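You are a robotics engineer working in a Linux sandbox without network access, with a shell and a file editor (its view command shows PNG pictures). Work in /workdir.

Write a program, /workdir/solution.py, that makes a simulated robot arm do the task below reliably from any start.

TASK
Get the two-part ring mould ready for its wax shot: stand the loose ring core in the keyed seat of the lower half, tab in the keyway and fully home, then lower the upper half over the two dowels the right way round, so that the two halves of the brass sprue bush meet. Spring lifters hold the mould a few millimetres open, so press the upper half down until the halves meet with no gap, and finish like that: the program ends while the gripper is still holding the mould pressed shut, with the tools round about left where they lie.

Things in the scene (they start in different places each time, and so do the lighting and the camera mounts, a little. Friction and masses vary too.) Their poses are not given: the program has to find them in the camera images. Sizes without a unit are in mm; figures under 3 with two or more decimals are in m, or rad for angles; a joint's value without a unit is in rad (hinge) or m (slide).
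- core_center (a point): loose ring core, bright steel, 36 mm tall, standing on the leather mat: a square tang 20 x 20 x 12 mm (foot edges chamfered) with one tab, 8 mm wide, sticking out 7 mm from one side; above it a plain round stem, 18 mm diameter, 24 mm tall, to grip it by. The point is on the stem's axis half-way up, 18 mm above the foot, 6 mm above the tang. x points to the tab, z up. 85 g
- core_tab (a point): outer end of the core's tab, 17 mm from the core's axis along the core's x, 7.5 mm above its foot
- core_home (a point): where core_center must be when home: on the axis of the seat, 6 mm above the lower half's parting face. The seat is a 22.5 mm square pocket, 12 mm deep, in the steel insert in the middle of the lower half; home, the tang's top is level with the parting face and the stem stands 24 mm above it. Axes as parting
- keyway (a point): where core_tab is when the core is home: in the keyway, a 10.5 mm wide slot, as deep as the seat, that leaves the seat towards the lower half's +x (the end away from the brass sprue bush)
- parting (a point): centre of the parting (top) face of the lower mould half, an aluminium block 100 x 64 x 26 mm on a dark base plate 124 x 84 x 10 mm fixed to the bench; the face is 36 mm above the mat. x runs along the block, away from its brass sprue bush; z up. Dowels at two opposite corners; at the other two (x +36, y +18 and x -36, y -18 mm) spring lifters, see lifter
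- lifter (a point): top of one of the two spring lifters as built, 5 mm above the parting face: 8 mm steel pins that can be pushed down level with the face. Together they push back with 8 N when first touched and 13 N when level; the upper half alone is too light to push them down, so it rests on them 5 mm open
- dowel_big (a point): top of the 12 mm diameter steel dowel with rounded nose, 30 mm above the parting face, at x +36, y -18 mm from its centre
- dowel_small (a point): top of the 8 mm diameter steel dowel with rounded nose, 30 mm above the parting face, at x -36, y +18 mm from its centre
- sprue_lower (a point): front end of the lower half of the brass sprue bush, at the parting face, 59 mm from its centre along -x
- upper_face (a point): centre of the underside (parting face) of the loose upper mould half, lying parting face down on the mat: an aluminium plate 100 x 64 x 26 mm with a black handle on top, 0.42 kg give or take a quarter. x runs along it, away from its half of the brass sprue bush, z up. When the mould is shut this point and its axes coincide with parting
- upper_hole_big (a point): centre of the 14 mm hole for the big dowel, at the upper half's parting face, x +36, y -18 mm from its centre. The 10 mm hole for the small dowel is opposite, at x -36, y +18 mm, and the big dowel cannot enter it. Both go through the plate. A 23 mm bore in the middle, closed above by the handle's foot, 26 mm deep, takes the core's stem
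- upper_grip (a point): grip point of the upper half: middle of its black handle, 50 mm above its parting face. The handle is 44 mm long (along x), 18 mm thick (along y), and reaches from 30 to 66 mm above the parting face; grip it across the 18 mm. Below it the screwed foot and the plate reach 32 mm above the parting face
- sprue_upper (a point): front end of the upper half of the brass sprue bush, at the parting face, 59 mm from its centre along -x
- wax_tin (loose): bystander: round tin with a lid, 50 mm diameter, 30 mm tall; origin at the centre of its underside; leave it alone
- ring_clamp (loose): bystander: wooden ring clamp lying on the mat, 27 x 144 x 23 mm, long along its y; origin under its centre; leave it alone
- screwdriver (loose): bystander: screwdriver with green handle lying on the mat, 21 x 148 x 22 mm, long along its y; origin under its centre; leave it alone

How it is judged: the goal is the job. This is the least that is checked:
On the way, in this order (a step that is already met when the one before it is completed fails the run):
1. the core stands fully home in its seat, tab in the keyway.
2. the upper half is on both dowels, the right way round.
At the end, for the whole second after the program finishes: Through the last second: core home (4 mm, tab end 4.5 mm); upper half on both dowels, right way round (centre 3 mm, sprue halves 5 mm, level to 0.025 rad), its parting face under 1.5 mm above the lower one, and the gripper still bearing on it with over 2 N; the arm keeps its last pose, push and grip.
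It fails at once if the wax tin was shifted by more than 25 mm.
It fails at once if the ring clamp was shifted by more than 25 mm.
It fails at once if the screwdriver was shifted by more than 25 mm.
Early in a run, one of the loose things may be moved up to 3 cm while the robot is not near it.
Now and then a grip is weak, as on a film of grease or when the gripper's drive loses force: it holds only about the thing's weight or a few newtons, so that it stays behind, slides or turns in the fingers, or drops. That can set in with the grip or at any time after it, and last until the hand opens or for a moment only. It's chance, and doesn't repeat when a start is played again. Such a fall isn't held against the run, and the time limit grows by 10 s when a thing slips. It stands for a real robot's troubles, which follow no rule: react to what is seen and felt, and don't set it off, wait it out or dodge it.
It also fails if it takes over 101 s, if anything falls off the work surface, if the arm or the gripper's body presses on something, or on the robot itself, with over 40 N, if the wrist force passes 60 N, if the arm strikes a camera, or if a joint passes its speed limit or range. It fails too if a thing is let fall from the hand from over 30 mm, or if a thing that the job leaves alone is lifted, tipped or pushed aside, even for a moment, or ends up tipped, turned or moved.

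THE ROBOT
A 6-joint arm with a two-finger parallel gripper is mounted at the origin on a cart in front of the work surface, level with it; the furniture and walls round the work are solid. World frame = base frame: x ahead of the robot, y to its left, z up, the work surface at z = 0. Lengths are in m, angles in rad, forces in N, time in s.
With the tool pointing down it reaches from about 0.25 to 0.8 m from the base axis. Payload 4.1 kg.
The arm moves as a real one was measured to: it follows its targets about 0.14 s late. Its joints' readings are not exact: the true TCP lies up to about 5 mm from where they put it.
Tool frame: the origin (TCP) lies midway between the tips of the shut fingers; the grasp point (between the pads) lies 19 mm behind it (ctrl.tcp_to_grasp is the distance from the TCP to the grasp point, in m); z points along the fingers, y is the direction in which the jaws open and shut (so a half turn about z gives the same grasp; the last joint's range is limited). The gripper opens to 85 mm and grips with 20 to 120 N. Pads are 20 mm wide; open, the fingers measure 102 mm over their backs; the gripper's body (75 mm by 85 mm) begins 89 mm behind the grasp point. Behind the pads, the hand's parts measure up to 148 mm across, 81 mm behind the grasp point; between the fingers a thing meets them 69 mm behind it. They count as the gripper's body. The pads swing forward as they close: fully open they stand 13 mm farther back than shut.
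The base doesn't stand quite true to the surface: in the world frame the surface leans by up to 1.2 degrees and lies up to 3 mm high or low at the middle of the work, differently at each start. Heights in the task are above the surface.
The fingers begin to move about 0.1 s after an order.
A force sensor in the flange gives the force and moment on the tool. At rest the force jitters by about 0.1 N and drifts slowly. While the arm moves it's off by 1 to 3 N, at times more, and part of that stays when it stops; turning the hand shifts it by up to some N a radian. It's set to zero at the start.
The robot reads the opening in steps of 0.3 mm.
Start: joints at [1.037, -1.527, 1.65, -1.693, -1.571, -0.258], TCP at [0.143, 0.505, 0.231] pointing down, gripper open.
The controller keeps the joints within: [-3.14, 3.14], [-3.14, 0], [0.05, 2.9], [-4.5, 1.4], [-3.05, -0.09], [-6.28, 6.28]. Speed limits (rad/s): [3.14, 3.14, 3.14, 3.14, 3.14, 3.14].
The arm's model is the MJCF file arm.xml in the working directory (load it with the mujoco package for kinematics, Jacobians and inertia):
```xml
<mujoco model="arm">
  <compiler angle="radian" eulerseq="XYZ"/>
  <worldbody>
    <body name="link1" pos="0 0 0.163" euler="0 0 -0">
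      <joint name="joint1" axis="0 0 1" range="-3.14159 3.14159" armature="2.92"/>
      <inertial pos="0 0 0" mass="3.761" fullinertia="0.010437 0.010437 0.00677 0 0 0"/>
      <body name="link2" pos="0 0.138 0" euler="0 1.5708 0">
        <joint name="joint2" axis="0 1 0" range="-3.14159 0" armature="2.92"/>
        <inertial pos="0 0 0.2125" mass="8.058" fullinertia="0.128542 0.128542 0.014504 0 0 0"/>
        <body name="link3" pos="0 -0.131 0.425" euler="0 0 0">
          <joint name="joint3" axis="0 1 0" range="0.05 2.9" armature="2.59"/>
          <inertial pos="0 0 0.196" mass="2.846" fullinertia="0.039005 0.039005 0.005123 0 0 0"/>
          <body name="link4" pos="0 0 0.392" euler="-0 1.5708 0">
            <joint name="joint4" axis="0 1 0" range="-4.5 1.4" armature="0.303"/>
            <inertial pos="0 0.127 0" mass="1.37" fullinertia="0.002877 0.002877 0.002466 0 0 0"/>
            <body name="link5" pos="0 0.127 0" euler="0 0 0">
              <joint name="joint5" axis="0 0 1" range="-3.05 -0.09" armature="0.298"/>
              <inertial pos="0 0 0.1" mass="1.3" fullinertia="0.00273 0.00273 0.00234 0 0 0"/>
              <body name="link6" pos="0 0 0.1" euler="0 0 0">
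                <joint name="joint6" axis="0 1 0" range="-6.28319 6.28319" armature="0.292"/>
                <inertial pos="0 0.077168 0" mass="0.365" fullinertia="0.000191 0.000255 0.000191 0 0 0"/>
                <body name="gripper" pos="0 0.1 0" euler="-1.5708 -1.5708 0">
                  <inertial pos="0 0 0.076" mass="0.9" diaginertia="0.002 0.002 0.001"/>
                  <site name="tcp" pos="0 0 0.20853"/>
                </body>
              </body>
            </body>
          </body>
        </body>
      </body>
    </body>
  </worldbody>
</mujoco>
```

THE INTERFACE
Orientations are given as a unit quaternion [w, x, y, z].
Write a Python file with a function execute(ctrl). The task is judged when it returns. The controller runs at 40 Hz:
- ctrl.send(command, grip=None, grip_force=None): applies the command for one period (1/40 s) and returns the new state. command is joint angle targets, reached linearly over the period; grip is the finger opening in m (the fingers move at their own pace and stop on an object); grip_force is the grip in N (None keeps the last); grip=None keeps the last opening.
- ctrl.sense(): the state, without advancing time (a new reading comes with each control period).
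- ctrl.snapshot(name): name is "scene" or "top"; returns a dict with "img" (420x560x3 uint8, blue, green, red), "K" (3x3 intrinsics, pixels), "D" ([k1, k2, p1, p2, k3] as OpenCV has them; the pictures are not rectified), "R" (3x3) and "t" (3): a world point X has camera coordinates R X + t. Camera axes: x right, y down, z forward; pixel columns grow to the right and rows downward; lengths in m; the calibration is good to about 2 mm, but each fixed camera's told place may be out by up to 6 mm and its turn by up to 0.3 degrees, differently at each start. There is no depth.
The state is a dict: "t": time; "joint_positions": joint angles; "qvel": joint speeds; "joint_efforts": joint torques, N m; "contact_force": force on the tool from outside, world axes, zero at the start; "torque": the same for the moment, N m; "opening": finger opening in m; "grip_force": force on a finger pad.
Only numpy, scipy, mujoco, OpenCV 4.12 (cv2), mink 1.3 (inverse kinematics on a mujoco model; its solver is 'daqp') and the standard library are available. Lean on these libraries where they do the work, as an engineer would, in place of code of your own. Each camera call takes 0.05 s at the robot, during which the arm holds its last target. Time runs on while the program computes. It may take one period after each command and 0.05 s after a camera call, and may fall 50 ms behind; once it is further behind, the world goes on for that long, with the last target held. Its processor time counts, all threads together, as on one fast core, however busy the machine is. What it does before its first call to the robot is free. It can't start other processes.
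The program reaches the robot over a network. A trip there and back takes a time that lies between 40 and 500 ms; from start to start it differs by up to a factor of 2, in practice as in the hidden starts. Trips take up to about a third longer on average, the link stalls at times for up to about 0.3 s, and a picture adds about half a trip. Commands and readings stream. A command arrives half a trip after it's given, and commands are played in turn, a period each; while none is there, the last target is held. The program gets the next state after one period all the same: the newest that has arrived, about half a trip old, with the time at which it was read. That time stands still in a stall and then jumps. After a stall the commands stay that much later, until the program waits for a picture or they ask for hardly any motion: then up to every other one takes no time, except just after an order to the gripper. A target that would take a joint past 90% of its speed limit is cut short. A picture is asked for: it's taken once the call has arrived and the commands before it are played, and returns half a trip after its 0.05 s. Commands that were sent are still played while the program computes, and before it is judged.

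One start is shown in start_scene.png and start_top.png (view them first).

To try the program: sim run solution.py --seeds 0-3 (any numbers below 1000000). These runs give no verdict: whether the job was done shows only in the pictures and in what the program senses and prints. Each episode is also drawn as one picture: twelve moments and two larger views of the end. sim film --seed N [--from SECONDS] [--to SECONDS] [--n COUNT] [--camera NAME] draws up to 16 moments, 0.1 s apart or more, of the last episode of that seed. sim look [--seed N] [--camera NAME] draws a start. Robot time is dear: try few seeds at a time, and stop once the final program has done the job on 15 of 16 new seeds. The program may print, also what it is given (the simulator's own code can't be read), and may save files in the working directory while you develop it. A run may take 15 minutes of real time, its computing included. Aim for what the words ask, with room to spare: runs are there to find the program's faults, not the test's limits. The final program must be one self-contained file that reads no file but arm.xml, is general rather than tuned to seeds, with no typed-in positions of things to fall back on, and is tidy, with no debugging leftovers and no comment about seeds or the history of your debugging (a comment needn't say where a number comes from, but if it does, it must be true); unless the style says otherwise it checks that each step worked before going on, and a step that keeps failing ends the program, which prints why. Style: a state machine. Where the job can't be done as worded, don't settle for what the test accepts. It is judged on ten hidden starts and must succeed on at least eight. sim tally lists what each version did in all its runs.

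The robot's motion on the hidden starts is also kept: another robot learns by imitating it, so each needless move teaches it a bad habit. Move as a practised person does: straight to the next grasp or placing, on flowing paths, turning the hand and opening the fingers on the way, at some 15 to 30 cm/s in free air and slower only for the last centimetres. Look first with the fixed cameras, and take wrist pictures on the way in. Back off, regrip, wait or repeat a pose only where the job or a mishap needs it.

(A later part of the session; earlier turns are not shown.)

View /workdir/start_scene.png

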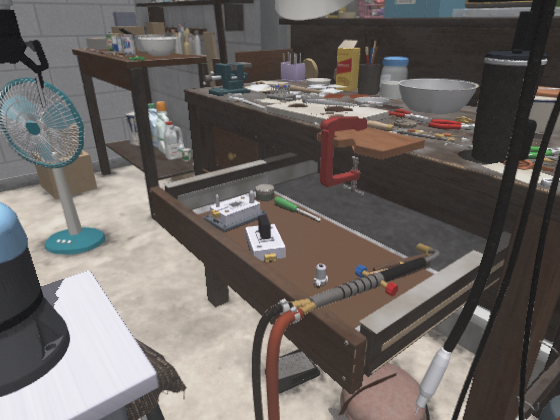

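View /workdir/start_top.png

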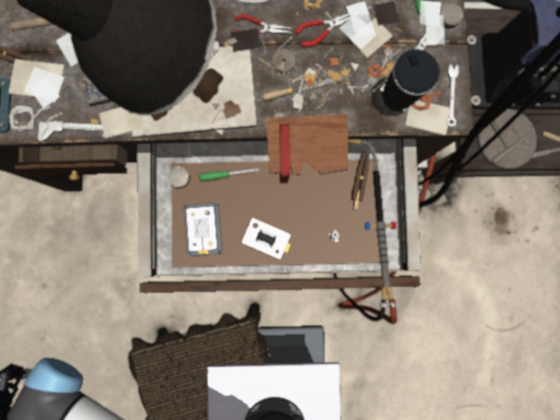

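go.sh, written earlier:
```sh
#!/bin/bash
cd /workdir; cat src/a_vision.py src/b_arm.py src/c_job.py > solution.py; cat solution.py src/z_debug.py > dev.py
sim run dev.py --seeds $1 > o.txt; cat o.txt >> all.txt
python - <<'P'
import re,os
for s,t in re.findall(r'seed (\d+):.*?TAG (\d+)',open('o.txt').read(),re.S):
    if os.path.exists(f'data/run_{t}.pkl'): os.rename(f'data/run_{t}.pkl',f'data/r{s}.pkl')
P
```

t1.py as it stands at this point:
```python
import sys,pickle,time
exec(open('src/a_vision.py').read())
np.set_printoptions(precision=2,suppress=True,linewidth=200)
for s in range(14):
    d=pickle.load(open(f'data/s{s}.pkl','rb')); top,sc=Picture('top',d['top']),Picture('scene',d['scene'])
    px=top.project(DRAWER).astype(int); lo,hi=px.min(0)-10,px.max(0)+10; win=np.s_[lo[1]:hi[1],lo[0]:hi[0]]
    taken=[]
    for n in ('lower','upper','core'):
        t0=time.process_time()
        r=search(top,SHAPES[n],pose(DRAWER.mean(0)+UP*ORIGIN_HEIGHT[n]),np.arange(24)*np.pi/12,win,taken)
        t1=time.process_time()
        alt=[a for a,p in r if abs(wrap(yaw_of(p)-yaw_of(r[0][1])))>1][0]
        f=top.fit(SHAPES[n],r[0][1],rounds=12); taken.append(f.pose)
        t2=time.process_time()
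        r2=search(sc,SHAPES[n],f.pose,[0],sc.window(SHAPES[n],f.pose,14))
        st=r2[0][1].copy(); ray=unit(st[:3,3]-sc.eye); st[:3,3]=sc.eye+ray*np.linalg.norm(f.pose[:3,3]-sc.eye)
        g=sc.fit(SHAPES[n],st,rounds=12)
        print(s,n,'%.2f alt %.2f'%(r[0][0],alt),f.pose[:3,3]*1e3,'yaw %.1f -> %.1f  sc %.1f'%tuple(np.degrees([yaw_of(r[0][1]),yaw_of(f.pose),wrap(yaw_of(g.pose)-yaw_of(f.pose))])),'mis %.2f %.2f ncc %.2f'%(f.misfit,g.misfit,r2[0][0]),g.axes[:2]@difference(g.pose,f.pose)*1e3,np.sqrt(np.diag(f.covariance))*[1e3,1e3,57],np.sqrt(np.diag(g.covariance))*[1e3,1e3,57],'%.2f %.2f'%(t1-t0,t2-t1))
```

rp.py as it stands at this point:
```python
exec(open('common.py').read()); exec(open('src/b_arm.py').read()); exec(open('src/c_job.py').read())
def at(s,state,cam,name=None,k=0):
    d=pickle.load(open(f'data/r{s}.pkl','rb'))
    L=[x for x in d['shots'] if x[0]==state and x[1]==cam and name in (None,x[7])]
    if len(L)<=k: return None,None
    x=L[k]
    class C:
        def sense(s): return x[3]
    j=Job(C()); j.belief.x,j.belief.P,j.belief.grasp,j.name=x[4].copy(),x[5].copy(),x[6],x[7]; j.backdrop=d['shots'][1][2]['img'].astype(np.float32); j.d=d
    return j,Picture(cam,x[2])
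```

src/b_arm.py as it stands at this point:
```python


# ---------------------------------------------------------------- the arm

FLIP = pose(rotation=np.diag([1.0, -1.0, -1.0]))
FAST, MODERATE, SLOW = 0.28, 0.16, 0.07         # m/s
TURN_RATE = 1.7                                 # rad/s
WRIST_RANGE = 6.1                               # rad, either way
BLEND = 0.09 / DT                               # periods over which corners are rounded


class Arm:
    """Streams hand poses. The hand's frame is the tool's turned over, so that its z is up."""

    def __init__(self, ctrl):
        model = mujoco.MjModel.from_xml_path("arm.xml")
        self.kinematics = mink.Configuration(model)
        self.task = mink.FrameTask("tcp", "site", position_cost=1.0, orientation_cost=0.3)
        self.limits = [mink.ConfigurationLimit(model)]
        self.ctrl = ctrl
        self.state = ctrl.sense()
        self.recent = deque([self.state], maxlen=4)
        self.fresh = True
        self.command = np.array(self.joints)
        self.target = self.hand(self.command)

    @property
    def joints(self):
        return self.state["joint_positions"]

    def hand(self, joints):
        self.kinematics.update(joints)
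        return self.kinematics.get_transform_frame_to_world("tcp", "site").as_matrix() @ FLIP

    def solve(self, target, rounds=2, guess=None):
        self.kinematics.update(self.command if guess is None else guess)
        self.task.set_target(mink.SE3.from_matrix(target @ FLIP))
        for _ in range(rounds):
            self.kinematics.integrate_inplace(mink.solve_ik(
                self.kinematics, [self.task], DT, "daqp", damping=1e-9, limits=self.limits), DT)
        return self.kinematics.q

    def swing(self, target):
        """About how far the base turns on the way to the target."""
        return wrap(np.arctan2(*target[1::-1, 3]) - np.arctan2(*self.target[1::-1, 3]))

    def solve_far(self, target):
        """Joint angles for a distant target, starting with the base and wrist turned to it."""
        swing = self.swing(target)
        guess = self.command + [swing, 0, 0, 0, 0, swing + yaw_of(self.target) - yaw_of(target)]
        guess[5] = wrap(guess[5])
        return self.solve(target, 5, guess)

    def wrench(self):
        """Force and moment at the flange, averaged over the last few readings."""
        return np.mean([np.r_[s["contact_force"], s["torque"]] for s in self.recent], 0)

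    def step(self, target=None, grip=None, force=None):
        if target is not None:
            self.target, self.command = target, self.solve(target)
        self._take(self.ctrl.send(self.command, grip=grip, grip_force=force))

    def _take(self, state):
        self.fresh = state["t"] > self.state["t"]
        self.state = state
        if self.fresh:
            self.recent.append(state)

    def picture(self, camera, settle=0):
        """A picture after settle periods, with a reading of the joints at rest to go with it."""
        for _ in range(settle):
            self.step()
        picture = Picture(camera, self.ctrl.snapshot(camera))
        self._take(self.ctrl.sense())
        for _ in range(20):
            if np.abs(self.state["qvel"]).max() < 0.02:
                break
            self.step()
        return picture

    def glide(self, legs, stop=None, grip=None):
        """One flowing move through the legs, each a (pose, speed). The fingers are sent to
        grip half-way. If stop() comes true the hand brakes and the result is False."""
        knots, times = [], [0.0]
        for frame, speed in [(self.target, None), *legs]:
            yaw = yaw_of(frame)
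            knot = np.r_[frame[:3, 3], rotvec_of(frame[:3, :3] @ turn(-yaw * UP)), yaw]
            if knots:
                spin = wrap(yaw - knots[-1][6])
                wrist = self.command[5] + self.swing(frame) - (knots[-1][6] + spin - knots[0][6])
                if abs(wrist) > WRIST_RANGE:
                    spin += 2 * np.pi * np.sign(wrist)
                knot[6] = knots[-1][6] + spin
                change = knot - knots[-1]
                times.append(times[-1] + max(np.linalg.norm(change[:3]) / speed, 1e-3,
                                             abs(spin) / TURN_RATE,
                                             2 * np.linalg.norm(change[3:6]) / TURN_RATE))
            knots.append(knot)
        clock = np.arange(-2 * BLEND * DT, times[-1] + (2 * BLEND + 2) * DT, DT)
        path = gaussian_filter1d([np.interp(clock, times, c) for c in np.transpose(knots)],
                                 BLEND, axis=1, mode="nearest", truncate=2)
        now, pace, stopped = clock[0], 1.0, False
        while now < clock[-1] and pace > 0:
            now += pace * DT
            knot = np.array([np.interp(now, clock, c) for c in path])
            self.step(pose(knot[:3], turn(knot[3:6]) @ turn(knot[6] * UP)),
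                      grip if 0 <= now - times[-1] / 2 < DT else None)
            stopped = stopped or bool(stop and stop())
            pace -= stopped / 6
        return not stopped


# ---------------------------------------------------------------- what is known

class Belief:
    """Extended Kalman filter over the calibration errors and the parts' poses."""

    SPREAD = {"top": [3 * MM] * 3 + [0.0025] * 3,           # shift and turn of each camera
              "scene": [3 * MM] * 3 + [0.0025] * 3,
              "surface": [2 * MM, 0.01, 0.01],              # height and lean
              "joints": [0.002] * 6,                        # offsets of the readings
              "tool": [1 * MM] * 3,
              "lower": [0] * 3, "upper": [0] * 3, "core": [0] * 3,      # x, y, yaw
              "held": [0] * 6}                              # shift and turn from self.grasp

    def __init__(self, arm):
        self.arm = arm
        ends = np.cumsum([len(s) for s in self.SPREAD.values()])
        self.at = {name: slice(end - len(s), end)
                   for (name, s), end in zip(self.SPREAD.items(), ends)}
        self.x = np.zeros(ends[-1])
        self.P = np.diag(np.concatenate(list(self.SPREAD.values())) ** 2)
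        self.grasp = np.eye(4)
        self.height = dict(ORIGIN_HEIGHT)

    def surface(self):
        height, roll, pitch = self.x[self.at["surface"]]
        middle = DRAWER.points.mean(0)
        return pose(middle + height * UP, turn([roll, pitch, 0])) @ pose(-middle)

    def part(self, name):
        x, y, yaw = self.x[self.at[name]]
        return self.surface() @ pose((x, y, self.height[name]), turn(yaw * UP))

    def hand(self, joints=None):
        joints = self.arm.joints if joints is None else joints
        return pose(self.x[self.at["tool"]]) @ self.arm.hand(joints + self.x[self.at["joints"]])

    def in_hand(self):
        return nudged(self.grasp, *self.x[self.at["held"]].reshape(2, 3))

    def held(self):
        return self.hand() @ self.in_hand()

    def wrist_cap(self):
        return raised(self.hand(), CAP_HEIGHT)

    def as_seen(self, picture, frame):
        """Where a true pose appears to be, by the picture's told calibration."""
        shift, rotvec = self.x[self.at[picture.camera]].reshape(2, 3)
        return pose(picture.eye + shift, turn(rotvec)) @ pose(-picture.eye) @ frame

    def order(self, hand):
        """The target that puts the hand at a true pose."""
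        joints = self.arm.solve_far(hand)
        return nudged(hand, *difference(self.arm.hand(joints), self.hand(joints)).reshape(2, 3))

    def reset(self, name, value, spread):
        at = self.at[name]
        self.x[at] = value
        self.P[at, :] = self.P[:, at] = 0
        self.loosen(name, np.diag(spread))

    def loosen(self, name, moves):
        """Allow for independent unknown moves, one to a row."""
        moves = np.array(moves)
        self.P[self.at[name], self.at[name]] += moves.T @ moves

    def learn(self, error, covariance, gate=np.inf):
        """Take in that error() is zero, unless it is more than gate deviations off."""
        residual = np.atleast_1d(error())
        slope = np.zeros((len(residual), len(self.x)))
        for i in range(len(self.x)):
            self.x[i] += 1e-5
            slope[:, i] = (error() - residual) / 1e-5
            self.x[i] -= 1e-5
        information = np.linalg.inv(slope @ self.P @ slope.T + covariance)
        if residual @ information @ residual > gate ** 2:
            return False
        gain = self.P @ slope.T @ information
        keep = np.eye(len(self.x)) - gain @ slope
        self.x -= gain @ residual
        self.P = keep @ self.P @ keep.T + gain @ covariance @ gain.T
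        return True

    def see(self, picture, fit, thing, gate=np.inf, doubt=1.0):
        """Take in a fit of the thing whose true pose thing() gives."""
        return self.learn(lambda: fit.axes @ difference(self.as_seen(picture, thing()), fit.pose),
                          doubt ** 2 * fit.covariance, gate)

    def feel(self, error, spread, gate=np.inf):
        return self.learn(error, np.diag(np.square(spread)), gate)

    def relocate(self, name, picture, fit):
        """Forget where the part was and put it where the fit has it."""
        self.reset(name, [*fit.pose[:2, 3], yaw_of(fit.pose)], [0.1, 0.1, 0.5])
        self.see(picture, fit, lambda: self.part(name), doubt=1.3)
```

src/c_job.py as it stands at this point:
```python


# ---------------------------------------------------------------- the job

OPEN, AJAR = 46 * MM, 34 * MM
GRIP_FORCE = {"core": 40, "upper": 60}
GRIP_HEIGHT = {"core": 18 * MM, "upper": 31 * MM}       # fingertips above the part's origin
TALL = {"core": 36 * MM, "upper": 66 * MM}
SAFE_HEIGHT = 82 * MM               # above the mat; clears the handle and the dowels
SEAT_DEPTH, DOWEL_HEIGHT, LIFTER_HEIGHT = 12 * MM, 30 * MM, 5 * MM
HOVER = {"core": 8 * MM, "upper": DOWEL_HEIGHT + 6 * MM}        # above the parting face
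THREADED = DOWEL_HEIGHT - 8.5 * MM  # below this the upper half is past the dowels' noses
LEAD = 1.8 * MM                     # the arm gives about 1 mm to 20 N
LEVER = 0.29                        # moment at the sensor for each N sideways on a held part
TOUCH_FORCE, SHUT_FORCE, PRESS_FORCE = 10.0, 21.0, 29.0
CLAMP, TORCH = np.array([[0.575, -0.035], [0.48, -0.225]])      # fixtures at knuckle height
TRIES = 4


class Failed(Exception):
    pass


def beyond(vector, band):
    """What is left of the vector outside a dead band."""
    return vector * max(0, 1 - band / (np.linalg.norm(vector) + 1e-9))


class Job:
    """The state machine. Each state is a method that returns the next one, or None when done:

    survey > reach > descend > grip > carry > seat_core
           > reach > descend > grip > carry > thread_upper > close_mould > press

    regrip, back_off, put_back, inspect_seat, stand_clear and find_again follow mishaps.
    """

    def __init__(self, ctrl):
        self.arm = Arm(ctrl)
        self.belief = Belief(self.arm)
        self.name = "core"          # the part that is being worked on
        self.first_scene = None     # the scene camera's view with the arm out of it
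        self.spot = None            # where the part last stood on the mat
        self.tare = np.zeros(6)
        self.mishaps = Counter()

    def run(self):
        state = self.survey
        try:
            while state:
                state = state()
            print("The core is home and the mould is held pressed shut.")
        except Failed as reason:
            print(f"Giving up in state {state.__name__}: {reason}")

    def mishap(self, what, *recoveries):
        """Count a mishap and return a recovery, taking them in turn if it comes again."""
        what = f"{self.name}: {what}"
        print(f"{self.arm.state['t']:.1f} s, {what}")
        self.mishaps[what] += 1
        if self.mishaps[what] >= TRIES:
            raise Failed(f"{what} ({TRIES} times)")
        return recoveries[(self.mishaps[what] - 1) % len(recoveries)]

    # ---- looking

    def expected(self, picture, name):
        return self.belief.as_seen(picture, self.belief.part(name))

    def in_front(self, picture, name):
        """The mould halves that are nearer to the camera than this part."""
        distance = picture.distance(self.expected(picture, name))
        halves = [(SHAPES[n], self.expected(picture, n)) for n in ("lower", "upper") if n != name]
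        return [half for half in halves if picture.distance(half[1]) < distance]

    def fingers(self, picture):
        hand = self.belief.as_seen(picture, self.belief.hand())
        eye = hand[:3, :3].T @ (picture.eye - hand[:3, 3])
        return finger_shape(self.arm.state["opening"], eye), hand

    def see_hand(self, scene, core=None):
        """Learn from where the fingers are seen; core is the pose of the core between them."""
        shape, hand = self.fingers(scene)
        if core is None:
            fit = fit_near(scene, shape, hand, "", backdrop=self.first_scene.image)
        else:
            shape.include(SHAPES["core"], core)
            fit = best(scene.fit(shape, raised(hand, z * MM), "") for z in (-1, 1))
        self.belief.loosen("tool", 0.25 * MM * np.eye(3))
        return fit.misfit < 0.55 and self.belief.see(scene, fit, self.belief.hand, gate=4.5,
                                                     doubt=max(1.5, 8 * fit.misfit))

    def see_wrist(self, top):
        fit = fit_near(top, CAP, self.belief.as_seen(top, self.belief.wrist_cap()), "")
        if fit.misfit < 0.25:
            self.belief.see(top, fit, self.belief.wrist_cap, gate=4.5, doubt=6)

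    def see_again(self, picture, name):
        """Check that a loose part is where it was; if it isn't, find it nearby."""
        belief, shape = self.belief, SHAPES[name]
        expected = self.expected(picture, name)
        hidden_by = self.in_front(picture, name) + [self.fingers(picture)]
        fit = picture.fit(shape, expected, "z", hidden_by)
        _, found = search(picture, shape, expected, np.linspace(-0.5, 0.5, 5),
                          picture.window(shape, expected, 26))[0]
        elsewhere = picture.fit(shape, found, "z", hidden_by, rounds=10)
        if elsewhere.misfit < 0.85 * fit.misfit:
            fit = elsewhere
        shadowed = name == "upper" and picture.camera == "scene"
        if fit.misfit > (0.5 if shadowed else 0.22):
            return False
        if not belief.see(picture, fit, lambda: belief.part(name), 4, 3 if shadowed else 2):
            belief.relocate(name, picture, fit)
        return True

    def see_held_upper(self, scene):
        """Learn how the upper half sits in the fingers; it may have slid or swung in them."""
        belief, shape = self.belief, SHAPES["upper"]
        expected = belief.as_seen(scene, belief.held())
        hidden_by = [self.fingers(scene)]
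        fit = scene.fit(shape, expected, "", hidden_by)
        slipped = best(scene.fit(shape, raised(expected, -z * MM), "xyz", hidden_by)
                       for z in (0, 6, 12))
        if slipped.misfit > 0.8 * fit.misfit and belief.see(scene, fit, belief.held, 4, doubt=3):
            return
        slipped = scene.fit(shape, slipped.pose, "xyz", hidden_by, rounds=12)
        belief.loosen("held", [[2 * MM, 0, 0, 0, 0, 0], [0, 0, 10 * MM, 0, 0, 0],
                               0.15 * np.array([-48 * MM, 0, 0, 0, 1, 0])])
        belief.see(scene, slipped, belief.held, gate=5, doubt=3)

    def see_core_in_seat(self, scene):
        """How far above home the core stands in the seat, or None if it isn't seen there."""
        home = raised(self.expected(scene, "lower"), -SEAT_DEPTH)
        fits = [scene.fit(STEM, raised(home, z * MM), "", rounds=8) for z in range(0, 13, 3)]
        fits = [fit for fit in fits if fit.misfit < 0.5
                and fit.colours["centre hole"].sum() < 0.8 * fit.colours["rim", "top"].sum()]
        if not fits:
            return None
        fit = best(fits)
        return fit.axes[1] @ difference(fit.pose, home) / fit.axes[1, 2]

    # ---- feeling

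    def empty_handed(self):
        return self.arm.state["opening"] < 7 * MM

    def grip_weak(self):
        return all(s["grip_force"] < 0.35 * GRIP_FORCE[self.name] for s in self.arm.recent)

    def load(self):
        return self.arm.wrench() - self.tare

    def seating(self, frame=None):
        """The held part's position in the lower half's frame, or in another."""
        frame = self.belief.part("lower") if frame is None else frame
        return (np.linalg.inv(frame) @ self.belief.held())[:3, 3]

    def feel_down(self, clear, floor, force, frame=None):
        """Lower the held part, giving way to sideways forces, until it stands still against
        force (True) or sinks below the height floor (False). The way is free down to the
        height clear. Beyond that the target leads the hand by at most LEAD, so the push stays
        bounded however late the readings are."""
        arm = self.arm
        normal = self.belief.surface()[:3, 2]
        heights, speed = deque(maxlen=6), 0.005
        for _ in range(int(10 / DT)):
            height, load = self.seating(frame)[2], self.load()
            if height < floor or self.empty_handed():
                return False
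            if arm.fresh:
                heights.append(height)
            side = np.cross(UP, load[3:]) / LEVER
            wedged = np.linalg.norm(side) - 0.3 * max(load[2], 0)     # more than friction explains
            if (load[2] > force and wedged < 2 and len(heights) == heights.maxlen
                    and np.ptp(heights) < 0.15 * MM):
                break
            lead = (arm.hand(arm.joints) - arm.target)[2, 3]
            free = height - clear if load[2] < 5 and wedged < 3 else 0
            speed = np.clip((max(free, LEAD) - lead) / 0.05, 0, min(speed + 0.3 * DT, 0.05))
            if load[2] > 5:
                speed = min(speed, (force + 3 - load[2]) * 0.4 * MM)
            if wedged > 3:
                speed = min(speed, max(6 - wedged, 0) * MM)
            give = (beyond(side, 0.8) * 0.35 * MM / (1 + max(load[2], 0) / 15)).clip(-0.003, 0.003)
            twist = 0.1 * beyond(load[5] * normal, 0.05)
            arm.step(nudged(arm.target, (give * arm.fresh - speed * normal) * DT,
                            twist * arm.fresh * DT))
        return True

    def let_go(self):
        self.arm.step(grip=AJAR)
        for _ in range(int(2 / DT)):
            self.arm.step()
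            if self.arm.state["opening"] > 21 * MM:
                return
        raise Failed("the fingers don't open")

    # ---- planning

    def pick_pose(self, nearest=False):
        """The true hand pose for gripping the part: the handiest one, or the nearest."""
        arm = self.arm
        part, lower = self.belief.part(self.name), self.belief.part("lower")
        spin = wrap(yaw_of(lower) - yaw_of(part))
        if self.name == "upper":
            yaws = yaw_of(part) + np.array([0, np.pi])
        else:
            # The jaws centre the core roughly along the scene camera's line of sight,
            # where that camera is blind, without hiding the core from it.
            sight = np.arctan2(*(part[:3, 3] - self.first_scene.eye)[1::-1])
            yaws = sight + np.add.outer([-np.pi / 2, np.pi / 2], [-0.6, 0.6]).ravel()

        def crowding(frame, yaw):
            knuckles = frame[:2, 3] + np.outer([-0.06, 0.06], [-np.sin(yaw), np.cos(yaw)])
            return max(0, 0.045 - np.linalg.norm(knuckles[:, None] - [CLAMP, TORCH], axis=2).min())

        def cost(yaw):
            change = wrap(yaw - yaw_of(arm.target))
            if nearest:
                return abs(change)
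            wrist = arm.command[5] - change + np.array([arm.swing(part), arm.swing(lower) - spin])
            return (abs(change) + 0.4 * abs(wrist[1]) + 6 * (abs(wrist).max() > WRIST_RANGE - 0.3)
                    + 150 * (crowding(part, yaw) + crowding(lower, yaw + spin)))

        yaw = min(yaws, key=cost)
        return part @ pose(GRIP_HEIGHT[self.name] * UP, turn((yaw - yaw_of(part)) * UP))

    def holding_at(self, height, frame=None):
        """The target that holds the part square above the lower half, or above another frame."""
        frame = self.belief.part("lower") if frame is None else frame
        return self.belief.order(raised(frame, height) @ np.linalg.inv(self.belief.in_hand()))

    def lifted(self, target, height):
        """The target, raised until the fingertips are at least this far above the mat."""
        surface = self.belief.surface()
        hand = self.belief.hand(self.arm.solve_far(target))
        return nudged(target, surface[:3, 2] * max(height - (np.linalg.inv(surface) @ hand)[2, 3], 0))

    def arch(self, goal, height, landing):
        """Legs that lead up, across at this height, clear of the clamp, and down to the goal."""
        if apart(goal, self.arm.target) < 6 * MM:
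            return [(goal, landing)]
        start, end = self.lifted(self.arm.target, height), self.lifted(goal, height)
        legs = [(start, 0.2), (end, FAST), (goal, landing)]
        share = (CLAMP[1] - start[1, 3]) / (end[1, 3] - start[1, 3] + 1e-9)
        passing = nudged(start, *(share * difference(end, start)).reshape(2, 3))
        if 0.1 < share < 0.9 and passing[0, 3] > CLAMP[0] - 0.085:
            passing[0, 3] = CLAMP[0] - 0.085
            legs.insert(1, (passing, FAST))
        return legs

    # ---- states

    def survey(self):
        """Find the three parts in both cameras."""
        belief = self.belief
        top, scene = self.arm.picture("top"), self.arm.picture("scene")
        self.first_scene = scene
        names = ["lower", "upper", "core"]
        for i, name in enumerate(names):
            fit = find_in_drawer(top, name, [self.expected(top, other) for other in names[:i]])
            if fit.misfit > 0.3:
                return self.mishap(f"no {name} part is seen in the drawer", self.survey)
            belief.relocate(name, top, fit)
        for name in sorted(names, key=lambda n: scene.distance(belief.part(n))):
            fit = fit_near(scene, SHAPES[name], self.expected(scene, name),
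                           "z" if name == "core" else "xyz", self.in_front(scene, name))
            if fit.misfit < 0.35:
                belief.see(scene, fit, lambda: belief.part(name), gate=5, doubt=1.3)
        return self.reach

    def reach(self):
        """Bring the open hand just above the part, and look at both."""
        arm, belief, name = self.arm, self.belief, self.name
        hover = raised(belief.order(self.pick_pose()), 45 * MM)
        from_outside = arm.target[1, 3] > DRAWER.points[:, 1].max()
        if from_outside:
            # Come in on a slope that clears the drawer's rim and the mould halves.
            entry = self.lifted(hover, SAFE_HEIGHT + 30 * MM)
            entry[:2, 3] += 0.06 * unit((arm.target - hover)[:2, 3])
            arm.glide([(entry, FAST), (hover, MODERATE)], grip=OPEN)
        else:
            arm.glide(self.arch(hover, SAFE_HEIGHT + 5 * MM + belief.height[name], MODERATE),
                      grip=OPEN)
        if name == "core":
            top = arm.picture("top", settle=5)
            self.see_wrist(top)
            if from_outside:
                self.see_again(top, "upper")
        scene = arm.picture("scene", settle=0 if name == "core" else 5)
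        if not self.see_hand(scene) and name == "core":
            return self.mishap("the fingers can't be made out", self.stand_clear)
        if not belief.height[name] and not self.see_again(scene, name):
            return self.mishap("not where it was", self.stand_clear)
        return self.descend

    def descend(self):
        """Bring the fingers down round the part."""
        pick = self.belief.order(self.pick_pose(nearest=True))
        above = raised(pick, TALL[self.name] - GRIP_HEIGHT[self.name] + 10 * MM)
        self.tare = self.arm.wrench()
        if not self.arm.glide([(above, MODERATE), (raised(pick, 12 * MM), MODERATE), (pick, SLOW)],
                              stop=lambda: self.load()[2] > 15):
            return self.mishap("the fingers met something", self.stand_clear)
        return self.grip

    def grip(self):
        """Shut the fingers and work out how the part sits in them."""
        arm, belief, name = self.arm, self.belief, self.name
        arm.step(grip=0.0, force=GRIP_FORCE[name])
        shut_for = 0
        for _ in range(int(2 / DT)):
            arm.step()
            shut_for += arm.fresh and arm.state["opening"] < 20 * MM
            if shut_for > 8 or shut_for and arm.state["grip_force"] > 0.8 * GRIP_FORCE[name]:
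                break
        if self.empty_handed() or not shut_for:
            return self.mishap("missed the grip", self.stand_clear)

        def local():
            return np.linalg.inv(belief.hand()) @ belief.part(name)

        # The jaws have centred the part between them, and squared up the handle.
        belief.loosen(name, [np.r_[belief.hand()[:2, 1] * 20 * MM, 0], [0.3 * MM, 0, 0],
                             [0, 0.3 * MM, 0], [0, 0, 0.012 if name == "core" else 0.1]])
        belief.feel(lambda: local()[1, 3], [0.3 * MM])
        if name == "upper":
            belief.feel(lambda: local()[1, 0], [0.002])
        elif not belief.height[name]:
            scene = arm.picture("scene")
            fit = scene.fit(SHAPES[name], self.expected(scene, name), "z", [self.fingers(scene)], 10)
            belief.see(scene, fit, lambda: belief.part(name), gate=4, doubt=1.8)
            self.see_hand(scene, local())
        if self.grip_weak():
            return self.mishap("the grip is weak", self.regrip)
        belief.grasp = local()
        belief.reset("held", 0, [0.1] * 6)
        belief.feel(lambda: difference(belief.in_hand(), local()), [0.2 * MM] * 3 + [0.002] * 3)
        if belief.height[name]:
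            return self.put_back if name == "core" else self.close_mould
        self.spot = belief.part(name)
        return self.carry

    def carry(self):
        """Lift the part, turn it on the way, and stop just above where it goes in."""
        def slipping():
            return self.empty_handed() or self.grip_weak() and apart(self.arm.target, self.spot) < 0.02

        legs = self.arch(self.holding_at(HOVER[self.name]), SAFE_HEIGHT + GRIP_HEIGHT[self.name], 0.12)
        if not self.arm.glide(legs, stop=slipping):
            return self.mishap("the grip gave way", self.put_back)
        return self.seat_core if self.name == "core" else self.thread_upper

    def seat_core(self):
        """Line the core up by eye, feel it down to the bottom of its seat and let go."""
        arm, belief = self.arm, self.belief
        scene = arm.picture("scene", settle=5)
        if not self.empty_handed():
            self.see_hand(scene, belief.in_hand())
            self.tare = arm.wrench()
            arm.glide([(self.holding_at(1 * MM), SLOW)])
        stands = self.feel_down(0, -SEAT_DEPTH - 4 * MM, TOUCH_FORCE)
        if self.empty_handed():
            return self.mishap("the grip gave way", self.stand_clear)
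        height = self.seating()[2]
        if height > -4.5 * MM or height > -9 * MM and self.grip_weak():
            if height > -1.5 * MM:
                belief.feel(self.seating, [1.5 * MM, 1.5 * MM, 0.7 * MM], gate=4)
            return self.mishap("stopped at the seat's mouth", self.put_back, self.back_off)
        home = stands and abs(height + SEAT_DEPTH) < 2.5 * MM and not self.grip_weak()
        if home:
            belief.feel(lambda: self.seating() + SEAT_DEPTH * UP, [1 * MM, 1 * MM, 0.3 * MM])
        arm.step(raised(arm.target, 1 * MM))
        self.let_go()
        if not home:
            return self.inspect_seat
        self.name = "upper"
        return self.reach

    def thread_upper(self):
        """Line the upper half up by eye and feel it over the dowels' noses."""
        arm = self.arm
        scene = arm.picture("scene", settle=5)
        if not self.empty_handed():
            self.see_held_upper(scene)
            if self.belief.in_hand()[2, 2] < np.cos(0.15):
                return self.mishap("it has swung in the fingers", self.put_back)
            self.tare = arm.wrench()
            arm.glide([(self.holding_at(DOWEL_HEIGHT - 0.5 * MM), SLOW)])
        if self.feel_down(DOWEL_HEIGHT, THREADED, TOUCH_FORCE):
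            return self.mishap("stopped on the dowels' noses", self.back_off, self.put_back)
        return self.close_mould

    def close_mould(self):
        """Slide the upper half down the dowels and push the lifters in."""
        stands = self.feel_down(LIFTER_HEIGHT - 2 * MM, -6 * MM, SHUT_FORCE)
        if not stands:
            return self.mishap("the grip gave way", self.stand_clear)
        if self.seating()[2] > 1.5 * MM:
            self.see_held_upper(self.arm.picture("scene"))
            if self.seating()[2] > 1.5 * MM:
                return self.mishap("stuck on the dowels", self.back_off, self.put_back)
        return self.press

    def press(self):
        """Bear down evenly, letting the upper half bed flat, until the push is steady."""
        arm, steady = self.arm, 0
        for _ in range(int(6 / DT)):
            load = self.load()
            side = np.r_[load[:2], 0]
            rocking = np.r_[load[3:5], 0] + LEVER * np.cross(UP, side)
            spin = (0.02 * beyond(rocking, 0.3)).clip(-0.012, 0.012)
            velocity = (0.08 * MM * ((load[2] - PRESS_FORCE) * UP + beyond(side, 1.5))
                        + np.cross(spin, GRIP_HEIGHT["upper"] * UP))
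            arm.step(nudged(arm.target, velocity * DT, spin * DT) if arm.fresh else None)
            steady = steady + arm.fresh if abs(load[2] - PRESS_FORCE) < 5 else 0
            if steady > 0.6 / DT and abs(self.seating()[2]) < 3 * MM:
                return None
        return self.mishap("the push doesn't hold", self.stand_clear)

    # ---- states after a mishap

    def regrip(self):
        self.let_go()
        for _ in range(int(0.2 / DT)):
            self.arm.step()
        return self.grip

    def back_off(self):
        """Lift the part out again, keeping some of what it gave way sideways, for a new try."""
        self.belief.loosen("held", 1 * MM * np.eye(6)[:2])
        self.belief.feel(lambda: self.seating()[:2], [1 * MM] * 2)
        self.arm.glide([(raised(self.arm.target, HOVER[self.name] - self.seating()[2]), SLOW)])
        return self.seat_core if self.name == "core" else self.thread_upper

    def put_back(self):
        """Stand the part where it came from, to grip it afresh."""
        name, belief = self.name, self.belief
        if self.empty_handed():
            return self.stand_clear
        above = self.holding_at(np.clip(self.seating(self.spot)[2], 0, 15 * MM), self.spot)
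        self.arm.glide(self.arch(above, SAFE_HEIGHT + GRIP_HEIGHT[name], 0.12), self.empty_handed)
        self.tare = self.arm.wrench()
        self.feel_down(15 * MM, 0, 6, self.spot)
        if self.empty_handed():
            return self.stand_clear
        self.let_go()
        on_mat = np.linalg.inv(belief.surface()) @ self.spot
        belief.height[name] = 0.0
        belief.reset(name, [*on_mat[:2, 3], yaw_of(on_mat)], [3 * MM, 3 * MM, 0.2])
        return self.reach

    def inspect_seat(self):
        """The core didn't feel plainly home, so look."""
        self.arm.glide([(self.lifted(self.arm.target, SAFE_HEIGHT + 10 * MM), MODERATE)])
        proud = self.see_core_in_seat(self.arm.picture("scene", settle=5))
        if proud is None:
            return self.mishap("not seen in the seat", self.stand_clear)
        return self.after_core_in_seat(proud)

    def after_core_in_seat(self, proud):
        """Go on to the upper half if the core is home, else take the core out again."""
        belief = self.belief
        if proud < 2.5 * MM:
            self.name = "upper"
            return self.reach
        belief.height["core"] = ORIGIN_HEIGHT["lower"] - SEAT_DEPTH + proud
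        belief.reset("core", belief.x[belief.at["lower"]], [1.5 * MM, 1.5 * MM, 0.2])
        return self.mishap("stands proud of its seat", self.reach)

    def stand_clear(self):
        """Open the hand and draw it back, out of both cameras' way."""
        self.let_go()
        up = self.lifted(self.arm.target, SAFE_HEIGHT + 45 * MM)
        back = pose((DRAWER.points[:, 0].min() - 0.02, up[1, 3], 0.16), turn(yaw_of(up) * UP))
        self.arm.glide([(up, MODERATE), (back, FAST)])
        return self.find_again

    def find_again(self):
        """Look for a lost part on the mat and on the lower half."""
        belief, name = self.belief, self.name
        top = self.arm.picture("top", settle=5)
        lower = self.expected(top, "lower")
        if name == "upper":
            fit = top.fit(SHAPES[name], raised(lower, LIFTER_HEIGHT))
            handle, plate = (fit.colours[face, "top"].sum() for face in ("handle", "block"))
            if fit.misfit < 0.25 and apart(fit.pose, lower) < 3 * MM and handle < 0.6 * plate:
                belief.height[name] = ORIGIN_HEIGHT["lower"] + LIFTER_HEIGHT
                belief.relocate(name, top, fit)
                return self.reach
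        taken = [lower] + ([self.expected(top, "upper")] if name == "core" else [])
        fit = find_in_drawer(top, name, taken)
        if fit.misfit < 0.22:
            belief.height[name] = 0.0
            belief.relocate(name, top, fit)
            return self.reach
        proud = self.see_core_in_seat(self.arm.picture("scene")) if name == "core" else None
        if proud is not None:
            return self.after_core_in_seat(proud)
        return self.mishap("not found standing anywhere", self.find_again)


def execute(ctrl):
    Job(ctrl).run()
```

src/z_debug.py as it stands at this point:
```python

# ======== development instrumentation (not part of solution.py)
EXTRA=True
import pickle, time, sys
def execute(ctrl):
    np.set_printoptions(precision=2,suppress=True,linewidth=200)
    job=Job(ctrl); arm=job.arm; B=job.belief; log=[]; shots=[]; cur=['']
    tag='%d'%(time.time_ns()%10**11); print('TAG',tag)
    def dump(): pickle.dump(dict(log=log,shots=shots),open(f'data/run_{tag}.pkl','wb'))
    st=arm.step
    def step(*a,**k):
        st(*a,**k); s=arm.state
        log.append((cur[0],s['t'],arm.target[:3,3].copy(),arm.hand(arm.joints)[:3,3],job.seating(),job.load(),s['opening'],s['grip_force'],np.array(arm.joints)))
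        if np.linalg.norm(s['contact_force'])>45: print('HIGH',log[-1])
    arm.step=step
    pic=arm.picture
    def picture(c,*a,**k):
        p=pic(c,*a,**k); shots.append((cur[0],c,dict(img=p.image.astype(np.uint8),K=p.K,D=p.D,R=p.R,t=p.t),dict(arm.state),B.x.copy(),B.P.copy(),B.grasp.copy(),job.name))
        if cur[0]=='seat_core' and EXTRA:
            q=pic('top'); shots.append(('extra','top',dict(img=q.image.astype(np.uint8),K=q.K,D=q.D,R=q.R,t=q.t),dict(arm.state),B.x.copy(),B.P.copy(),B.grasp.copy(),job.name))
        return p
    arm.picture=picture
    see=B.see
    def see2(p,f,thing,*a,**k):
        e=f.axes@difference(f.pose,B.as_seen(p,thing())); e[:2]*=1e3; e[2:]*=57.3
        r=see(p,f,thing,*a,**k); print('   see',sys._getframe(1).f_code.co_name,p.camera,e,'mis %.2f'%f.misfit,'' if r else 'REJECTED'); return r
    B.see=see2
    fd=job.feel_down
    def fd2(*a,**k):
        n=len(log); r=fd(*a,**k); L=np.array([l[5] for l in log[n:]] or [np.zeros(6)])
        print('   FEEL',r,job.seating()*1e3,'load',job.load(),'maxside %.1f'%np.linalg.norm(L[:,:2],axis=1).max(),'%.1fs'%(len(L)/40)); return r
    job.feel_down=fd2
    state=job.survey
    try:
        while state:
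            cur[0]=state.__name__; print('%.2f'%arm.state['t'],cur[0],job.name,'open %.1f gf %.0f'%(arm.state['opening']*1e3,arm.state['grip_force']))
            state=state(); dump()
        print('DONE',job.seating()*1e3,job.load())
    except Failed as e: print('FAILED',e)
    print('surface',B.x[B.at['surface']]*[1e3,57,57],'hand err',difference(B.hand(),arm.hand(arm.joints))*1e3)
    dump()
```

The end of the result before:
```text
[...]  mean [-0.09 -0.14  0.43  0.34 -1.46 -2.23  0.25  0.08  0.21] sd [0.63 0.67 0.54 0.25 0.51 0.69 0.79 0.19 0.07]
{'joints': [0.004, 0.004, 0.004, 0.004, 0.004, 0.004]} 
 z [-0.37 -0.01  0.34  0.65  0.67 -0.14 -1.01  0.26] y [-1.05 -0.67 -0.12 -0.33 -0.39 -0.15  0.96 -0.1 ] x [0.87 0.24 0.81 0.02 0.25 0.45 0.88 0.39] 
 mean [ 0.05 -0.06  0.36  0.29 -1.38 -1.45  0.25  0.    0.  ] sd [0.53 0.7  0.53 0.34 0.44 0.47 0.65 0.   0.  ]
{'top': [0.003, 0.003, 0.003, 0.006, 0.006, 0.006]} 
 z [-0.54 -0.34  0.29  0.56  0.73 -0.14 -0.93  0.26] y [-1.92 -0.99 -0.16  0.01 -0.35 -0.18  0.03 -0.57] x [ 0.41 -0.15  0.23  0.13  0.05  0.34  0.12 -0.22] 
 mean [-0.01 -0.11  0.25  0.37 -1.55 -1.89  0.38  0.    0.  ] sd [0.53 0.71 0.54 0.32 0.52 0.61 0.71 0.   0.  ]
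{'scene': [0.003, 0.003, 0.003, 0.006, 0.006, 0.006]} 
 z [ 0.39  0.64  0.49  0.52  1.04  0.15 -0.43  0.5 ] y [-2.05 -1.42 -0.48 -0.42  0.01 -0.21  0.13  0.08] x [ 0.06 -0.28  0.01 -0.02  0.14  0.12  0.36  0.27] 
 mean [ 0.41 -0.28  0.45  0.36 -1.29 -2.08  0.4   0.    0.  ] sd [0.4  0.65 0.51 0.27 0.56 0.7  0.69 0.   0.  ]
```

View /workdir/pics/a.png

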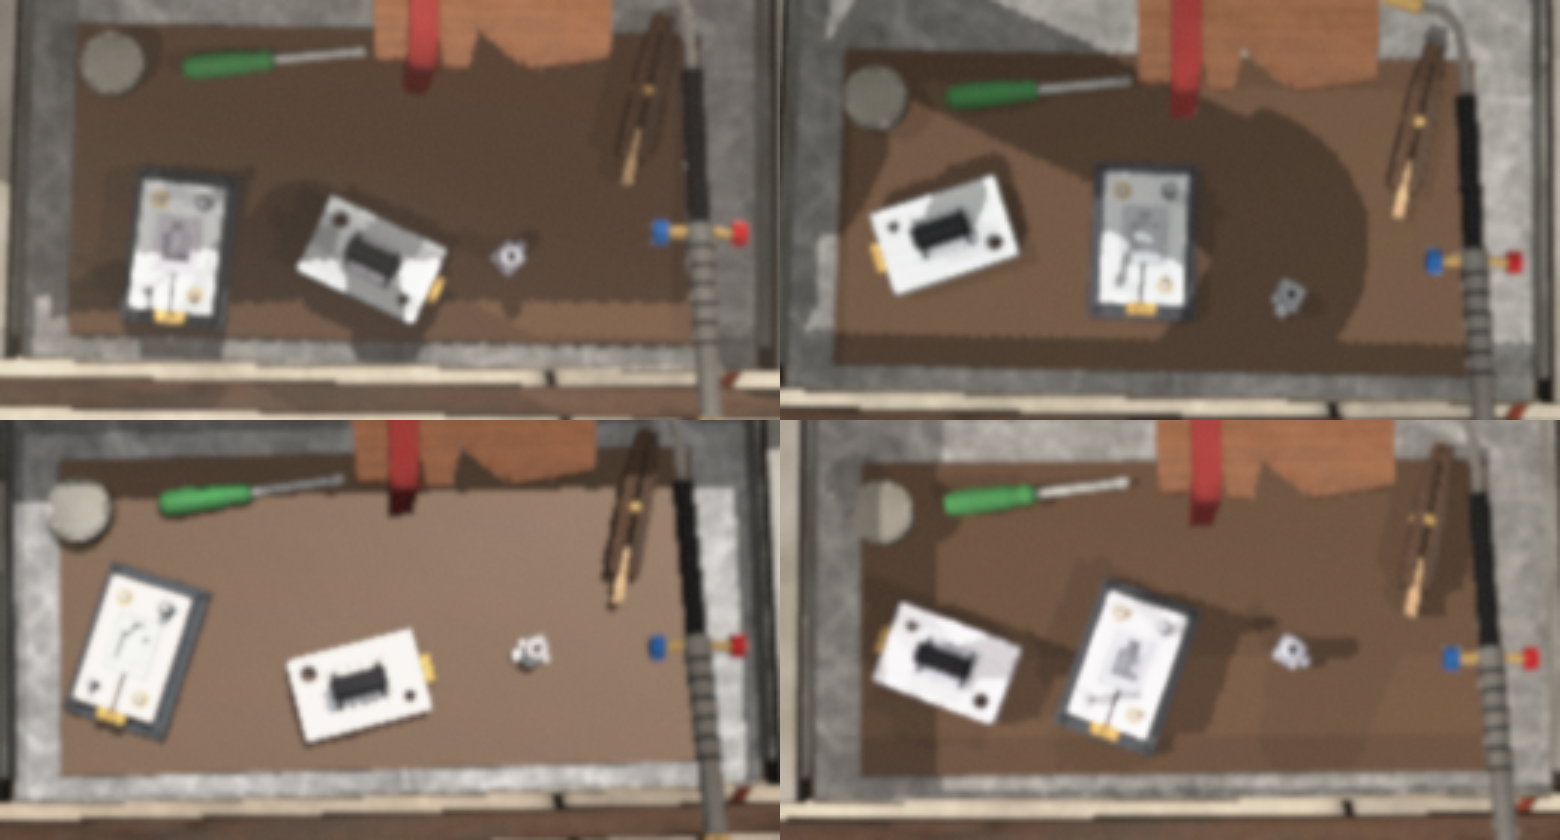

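```bash
cd /workdir; python - <<'E'
def ed(f,*prs):
    s=open(f).read()
    for a,b in prs:
        assert a in s,a
        s=s.replace(a,b)
    open(f,'w').write(s)
ed('src/a_vision.py',('343 * MM','355 * MM'))
ed('src/b_arm.py',('[0.0025] * 3,           #','[0.003] * 3,            #'),('[0.0025] * 3,\n','[0.0035] * 3,\n'),('[0.002] * 6','[0.003] * 6'))
ed('src/c_job.py',('"upper": 31 * MM}  ','"upper": 32.7 * MM}'),('1.8 * MM  ','1.7 * MM  '),('10.0, 21.0, 29.0','9.0, 20.0, 28.0'),('load[2]) * 0.4 * MM','load[2]) * 0.35 * MM'),
('if fit.misfit > 0.3:','if fit.misfit > MISFIT[name]:'),('if fit.misfit < 0.22:','if fit.misfit < MISFIT[name]:'),
('TRIES = 4','MISFIT = {"core": 0.23, "upper": 0.4, "lower": 0.4}     # a poorer fit from above isn\'t the part\nTRIES = 4'),
('''            self.see_hand(scene, belief.in_hand())
''','''            self.see_wrist(arm.picture("top"))
            self.see_hand(scene, belief.in_hand())
'''),
('0.35 * GRIP_FORCE','0.62 * GRIP_FORCE'),
('''    def let_go(self):
        self.arm.step(grip=AJAR)
''','''    def let_go(self, opening=AJAR):
        """Open the fingers; return once they are free of the part and well on their way."""
        self.arm.step(grip=opening)
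'''),('> 21 * MM:','> opening - 13 * MM:'),
('''            return self.mishap("the grip gave way", self.put_back)
''','''            self.arm.hold(0.4)
            return self.mishap("the grip gave way", self.put_back)
'''),
('''        for _ in range(int(0.2 / DT)):
            self.arm.step()
''','''        self.arm.hold(0.2)
'''),
('''            if arm.fresh:
                heights''','''            if frame is not None and load[2] > force:
                break
            if arm.fresh:
                heights'''),
('''bounded however late the readings are."""''','''bounded however late the readings are. Heights are above the lower half or, to set the
        part down at the first touch, above frame."""'''),
('''        name, belief = self.name, self.belief
        if self.empty_handed():
            return self.stand_clear
        above = self.holding_at(np.clip(self.seating(self.spot)[2], 0, 15 * MM), self.spot)
        self.arm.glide(self.arch(above, SAFE_HEIGHT + GRIP_HEIGHT[name], 0.12), self.empty_handed)
        self.tare = self.arm.wrench()
        self.feel_down(15 * MM, 0, 6, self.spot)
        if self.empty_handed():
            return self.stand_clear
        self.let_go()
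''','''        arm, belief, name = self.arm, self.belief, self.name
        if not self.empty_handed():
            # In a weak grip the part may hang by the very fingertips.
            margin = TALL[name] - GRIP_HEIGHT[name] + 2 * MM if self.grip_weak() else 12 * MM
            above = self.holding_at(np.clip(self.seating(self.spot)[2], 0, margin), self.spot)
            arm.glide(self.arch(above, SAFE_HEIGHT + GRIP_HEIGHT[name], 0.12), self.empty_handed)
            self.tare = arm.wrench()
            self.feel_down(margin, -1 * MM, 4.5, self.spot)
        if apart(arm.target, self.spot) > 0.05:
            return self.stand_clear
        self.let_go(OPEN)
'''),
('< 6 * MM:\n            return [(goal','< 15 * MM:\n            return [(goal'),
('settle=5','settle=SETTLE'),('else 5)','else SETTLE)'),('MISFIT = {','SETTLE = 0.13                       # s for the arm to catch up before a picture\nMISFIT = {'))
ed('src/b_arm.py',('''after settle periods, with a reading of the joints at rest to go with it."""
        for _ in range(settle):
            self.step()
''','''after settle seconds, with a reading of the joints at rest to go with it."""
        self.hold(settle)
'''),('''    def _take(''','''    def hold(self, seconds):
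        for _ in range(round(seconds / DT)):
            self.step()

    def _take('''))
ed('src/z_debug.py',('EXTRA=True','EXTRA=False\nFAULT=0'),('''            state=state(); dump()
''','''            k=(cur[0],job.name); n[k]+=1; first=n[k]==1
            if FAULT==1 and first and k==('carry','core'): B.grasp=nudged(B.grasp,rotvec=.35*UP)
            if FAULT==1 and first and k==('close_mould','upper'): state=job.stand_clear
            if FAULT==2 and first and k==('carry','core'): B.grasp=nudged(B.grasp,[.005,.005,0])
            if FAULT==2 and first and k==('carry','upper'): B.grasp=nudged(B.grasp,[0,0,.006],[0,.05,0])
            if FAULT==3:
                job.__dict__.pop('grip_weak',None)
                if first and k in(('grip','core'),('seat_core','core')): job.grip_weak=lambda:True
                if first and k==('carry','upper'): t0=arm.state['t']; job.grip_weak=lambda:arm.state['t']>t0+.3
                if n[k]==2 and k==('carry','upper'): B.grasp=nudged(B.grasp,[0,.0025,0],[0,0,.03])
            state=state(); dump()
'''),('    state=job.survey\n','    state=job.survey; n=Counter()\n'))
E
for f in 1 2 3; do sed -i "s/^FAULT=.*/FAULT=$f/" src/z_debug.py; ./go.sh $((16+f)); grep -v -e 'see relocate top' -e 'see survey' -e drawn -e TAG -e descend -e printed -e see_wrist -e see_hand o.txt; done; sed -i "s/^FAULT=.*/FAULT=0/" src/z_debug.py
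```

```text
seed 17: ran (46.1 s, 1.06 s of it while the program computed)
  peaks (forces smoothed over 0.04 s; joint_speed as a share of its limit): {'wrist_N': 25.6, 'joint_speed': 0.52}
    0.00 survey core open 85.5 gf 0
    0.57 reach core open 85.5 gf 0
       see see_again top [-16.62 -14.9   -0.19] mis 0.09 REJECTED
       see see_again scene [ 0.33 -0.16 -1.33] mis 0.09 
    5.92 grip core open 46.0 gf 0
       see grip scene [-0.09 -0.14 -0.29] mis 0.18 
    7.08 carry core open 14.5 gf 41
    9.36 seat_core core open 14.5 gf 41
       FEEL True [ 0.74 -0.29 -2.55] load [-3.8  -3.48 18.24 -0.97  1.35 -0.  ] maxside 5.1 1.4s
    12.0 s, core: stopped at the seat's mouth
    12.03 put_back core open 14.5 gf 42
       FEEL True [ -10.29 -298.96  -36.  ] load [-1.96  1.95  5.69  0.13  0.32  0.03] maxside 2.8 3.3s
    18.37 reach core open 35.3 gf 0
       see see_again scene [  1.05   0.3  -11.93] mis 0.09 
    20.71 grip core open 46.0 gf 0
       see grip scene [  0.54   0.16 -11.97] mis 0.19 
    21.54 carry core open 14.5 gf 41
    24.23 seat_core core open 14.5 gf 41
       FEEL True [  0.48   0.07 -11.11] load [-3.06  0.08 11.05 -0.12  0.68  0.  ] maxside 3.1 3.1s
    29.01 reach upper open 24.2 gf 0
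       see see_again scene [ 0.06 -0.47  1.21] mis 0.24 
    31.62 grip upper open 46.0 gf 0
    32.12 carry upper open 15.2 gf 61
    33.49 thread_upper upper open 15.2 gf 59
       see see_held_upper scene [ 0.51 -0.18] mis 0.31 
       FEEL False [-0.29 -0.04 21.35] load [-0.56 -0.77  0.24 -0.19 -0.02  0.03] maxside 1.4 1.9s
    36.38 close_mould upper open 14.5 gf 66
    37.92 find_again upper open 33.9 gf 0
    38.38 reach upper open 33.9 gf 0
    40.67 grip upper open 46.0 gf 0
    41.20 close_mould upper open 15.2 gf 62
       FEEL True [-0.31 -0.69 -1.6 ] load [-4.98 -4.29 20.48 -0.72  1.36  0.  ] maxside 6.6 2.6s
    43.86 press upper open 15.2 gf 73
    DONE [-0.12 -0.56 -1.64] [-4.06 -1.78 25.21 -0.12  1.2   0.01]
    surface [ 2.39  0.87 -0.17] hand err [ 0.95 -0.68  0.39 -2.04 -6.38 -0.63]
1 run
seed 18: ran (38.48 s, 1.17 s of it while the program computed)
  peaks (forces smoothed over 0.04 s; joint_speed as a share of its limit): {'wrist_N': 28.13, 'joint_speed': 0.61}
    0.00 survey core open 85.5 gf 0
    0.45 reach core open 85.5 gf 0
       see see_again top [  1.4  -16.44  -0.17] mis 0.07 REJECTED
       see see_again scene [-0.06  0.01 -0.13] mis 0.09 
    5.90 grip core open 46.0 gf 0
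       see grip scene [ 0.28 -0.22  0.84] mis 0.15 
    6.67 carry core open 14.5 gf 41
    9.38 seat_core core open 14.5 gf 41
       FEEL True [ 0.91 -0.1  -1.29] load [-4.99 -0.51 21.78 -0.1   1.7   0.02] maxside 5.0 1.0s
    11.5 s, core: stopped at the seat's mouth
    11.53 put_back core open 14.5 gf 43
       FEEL True [   6.72 -152.02  -35.87] load [-1.24  1.19  6.32  0.24  0.38  0.01] maxside 1.7 2.7s
    17.38 reach core open 35.3 gf 0
       see see_again scene [ 7.95 -0.45 -0.28] mis 0.09 
    19.56 grip core open 46.0 gf 0
       see grip scene [ 0.11 -0.07  0.5 ] mis 0.15 
    20.29 carry core open 14.5 gf 41
    23.02 seat_core core open 14.5 gf 41
       FEEL True [  0.48   0.03 -12.25] load [-3.02  0.66 12.63  0.18  0.79  0.01] maxside 3.1 2.9s
    27.38 reach upper open 24.2 gf 0
       see see_again scene [-0.52 -0.27  0.83] mis 0.24 
    29.93 grip upper open 46.0 gf 0
    30.38 carry upper open 15.6 gf 51
    31.92 thread_upper upper open 15.2 gf 60
       see see_held_upper scene [-0.73  5.05 -0.72 -3.35 -0.4 ] mis 0.25 
       FEEL False [-0.24  0.   21.48] load [ 0.23  0.17  0.68  0.19 -0.09  0.03] maxside 1.2 1.5s
    34.46 close_mould upper open 15.2 gf 60
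       FEEL True [ 0.53 -0.05  0.29] load [-4.43 -0.49 21.31  0.16  1.4   0.04] maxside 4.5 1.9s
    36.38 press upper open 15.2 gf 62
    DONE [ 0.8  -0.01  0.19] [-5.36  0.24 29.19  0.33  1.63  0.06]
    surface [ 2.45  0.23 -0.74] hand err [ 0.15 -1.27 -0.11 -3.8  -4.67 -1.3 ]
1 run
seed 19: ran (41.26 s, 1.28 s of it while the program computed)
  peaks (forces smoothed over 0.04 s; joint_speed as a share of its limit): {'wrist_N': 31.62, 'joint_speed': 0.64}
    0.00 survey core open 85.5 gf 0
    0.57 reach core open 85.5 gf 0
       see see_again top [-0.67 28.61 -0.02] mis 0.07 REJECTED
       see see_again scene [-0.31  0.32  4.54] mis 0.13 
    6.05 grip core open 46.0 gf 0
       see grip scene [0.4  0.74 6.03] mis 0.17 
    6.9 s, core: the grip is weak
    6.89 regrip core open 14.5 gf 41
    7.52 grip core open 33.9 gf 0
       see grip scene [0.35 0.55 4.89] mis 0.17 
    8.23 carry core open 17.3 gf 7
    8.9 s, core: the grip gave way
    8.93 put_back core open 17.0 gf 10
       FEEL False [  54.68 -108.09  -37.07] load [-0.19 -1.35  2.48 -0.03  0.15  0.01] maxside 1.4 1.1s
    10.80 reach core open 36.7 gf 0
       see see_again scene [-0.18 -0.06  0.8 ] mis 0.13 
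    13.03 grip core open 46.0 gf 0
       see grip scene [0.63 0.48 5.28] mis 0.16 
    13.87 carry core open 14.5 gf 41
    15.48 seat_core core open 14.5 gf 41
       FEEL True [  0.49   0.02 -12.42] load [-2.71  0.21 12.12  0.13  0.75  0.01] maxside 2.7 3.2s
    20.35 inspect_seat core open 22.8 gf 0
    21.50 reach upper open 33.9 gf 0
       see see_again scene [-0.2   0.12 -1.25] mis 0.31 
    24.44 grip upper open 46.0 gf 0
    24.95 carry upper open 15.2 gf 60
    25.8 s, upper: the grip gave way
    25.82 put_back upper open 15.2 gf 60
       FEEL True [-72.43 148.41 -35.98] load [-1.6  -0.57  6.48 -0.08  0.41  0.  ] maxside 1.7 2.6s
    29.51 reach upper open 36.3 gf 0
       see see_again scene [ 0.45 -0.19 -1.25] mis 0.32 
    31.51 grip upper open 46.0 gf 0
    32.02 carry upper open 15.2 gf 61
    33.52 thread_upper upper open 15.2 gf 60
       see see_held_upper scene [0.52 0.43] mis 0.35 
       FEEL False [-0.27  1.22 21.35] load [ 0.31  1.21  0.37  0.47 -0.12  0.04] maxside 4.6 2.2s
    36.76 close_mould upper open 15.2 gf 60
       FEEL True [0.39 1.45 0.81] load [-4.49  1.91 20.73  0.47  1.37  0.03] maxside 4.9 1.8s
    38.58 press upper open 15.2 gf 62
    DONE [0.63 1.51 0.75] [-0.99  1.02 24.88  0.36  0.32  0.04]
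    surface [ 1.12  0.88 -0.4 ] hand err [ 1.25 -0.9   0.83 -4.86 -5.97  0.54]
1 run
```

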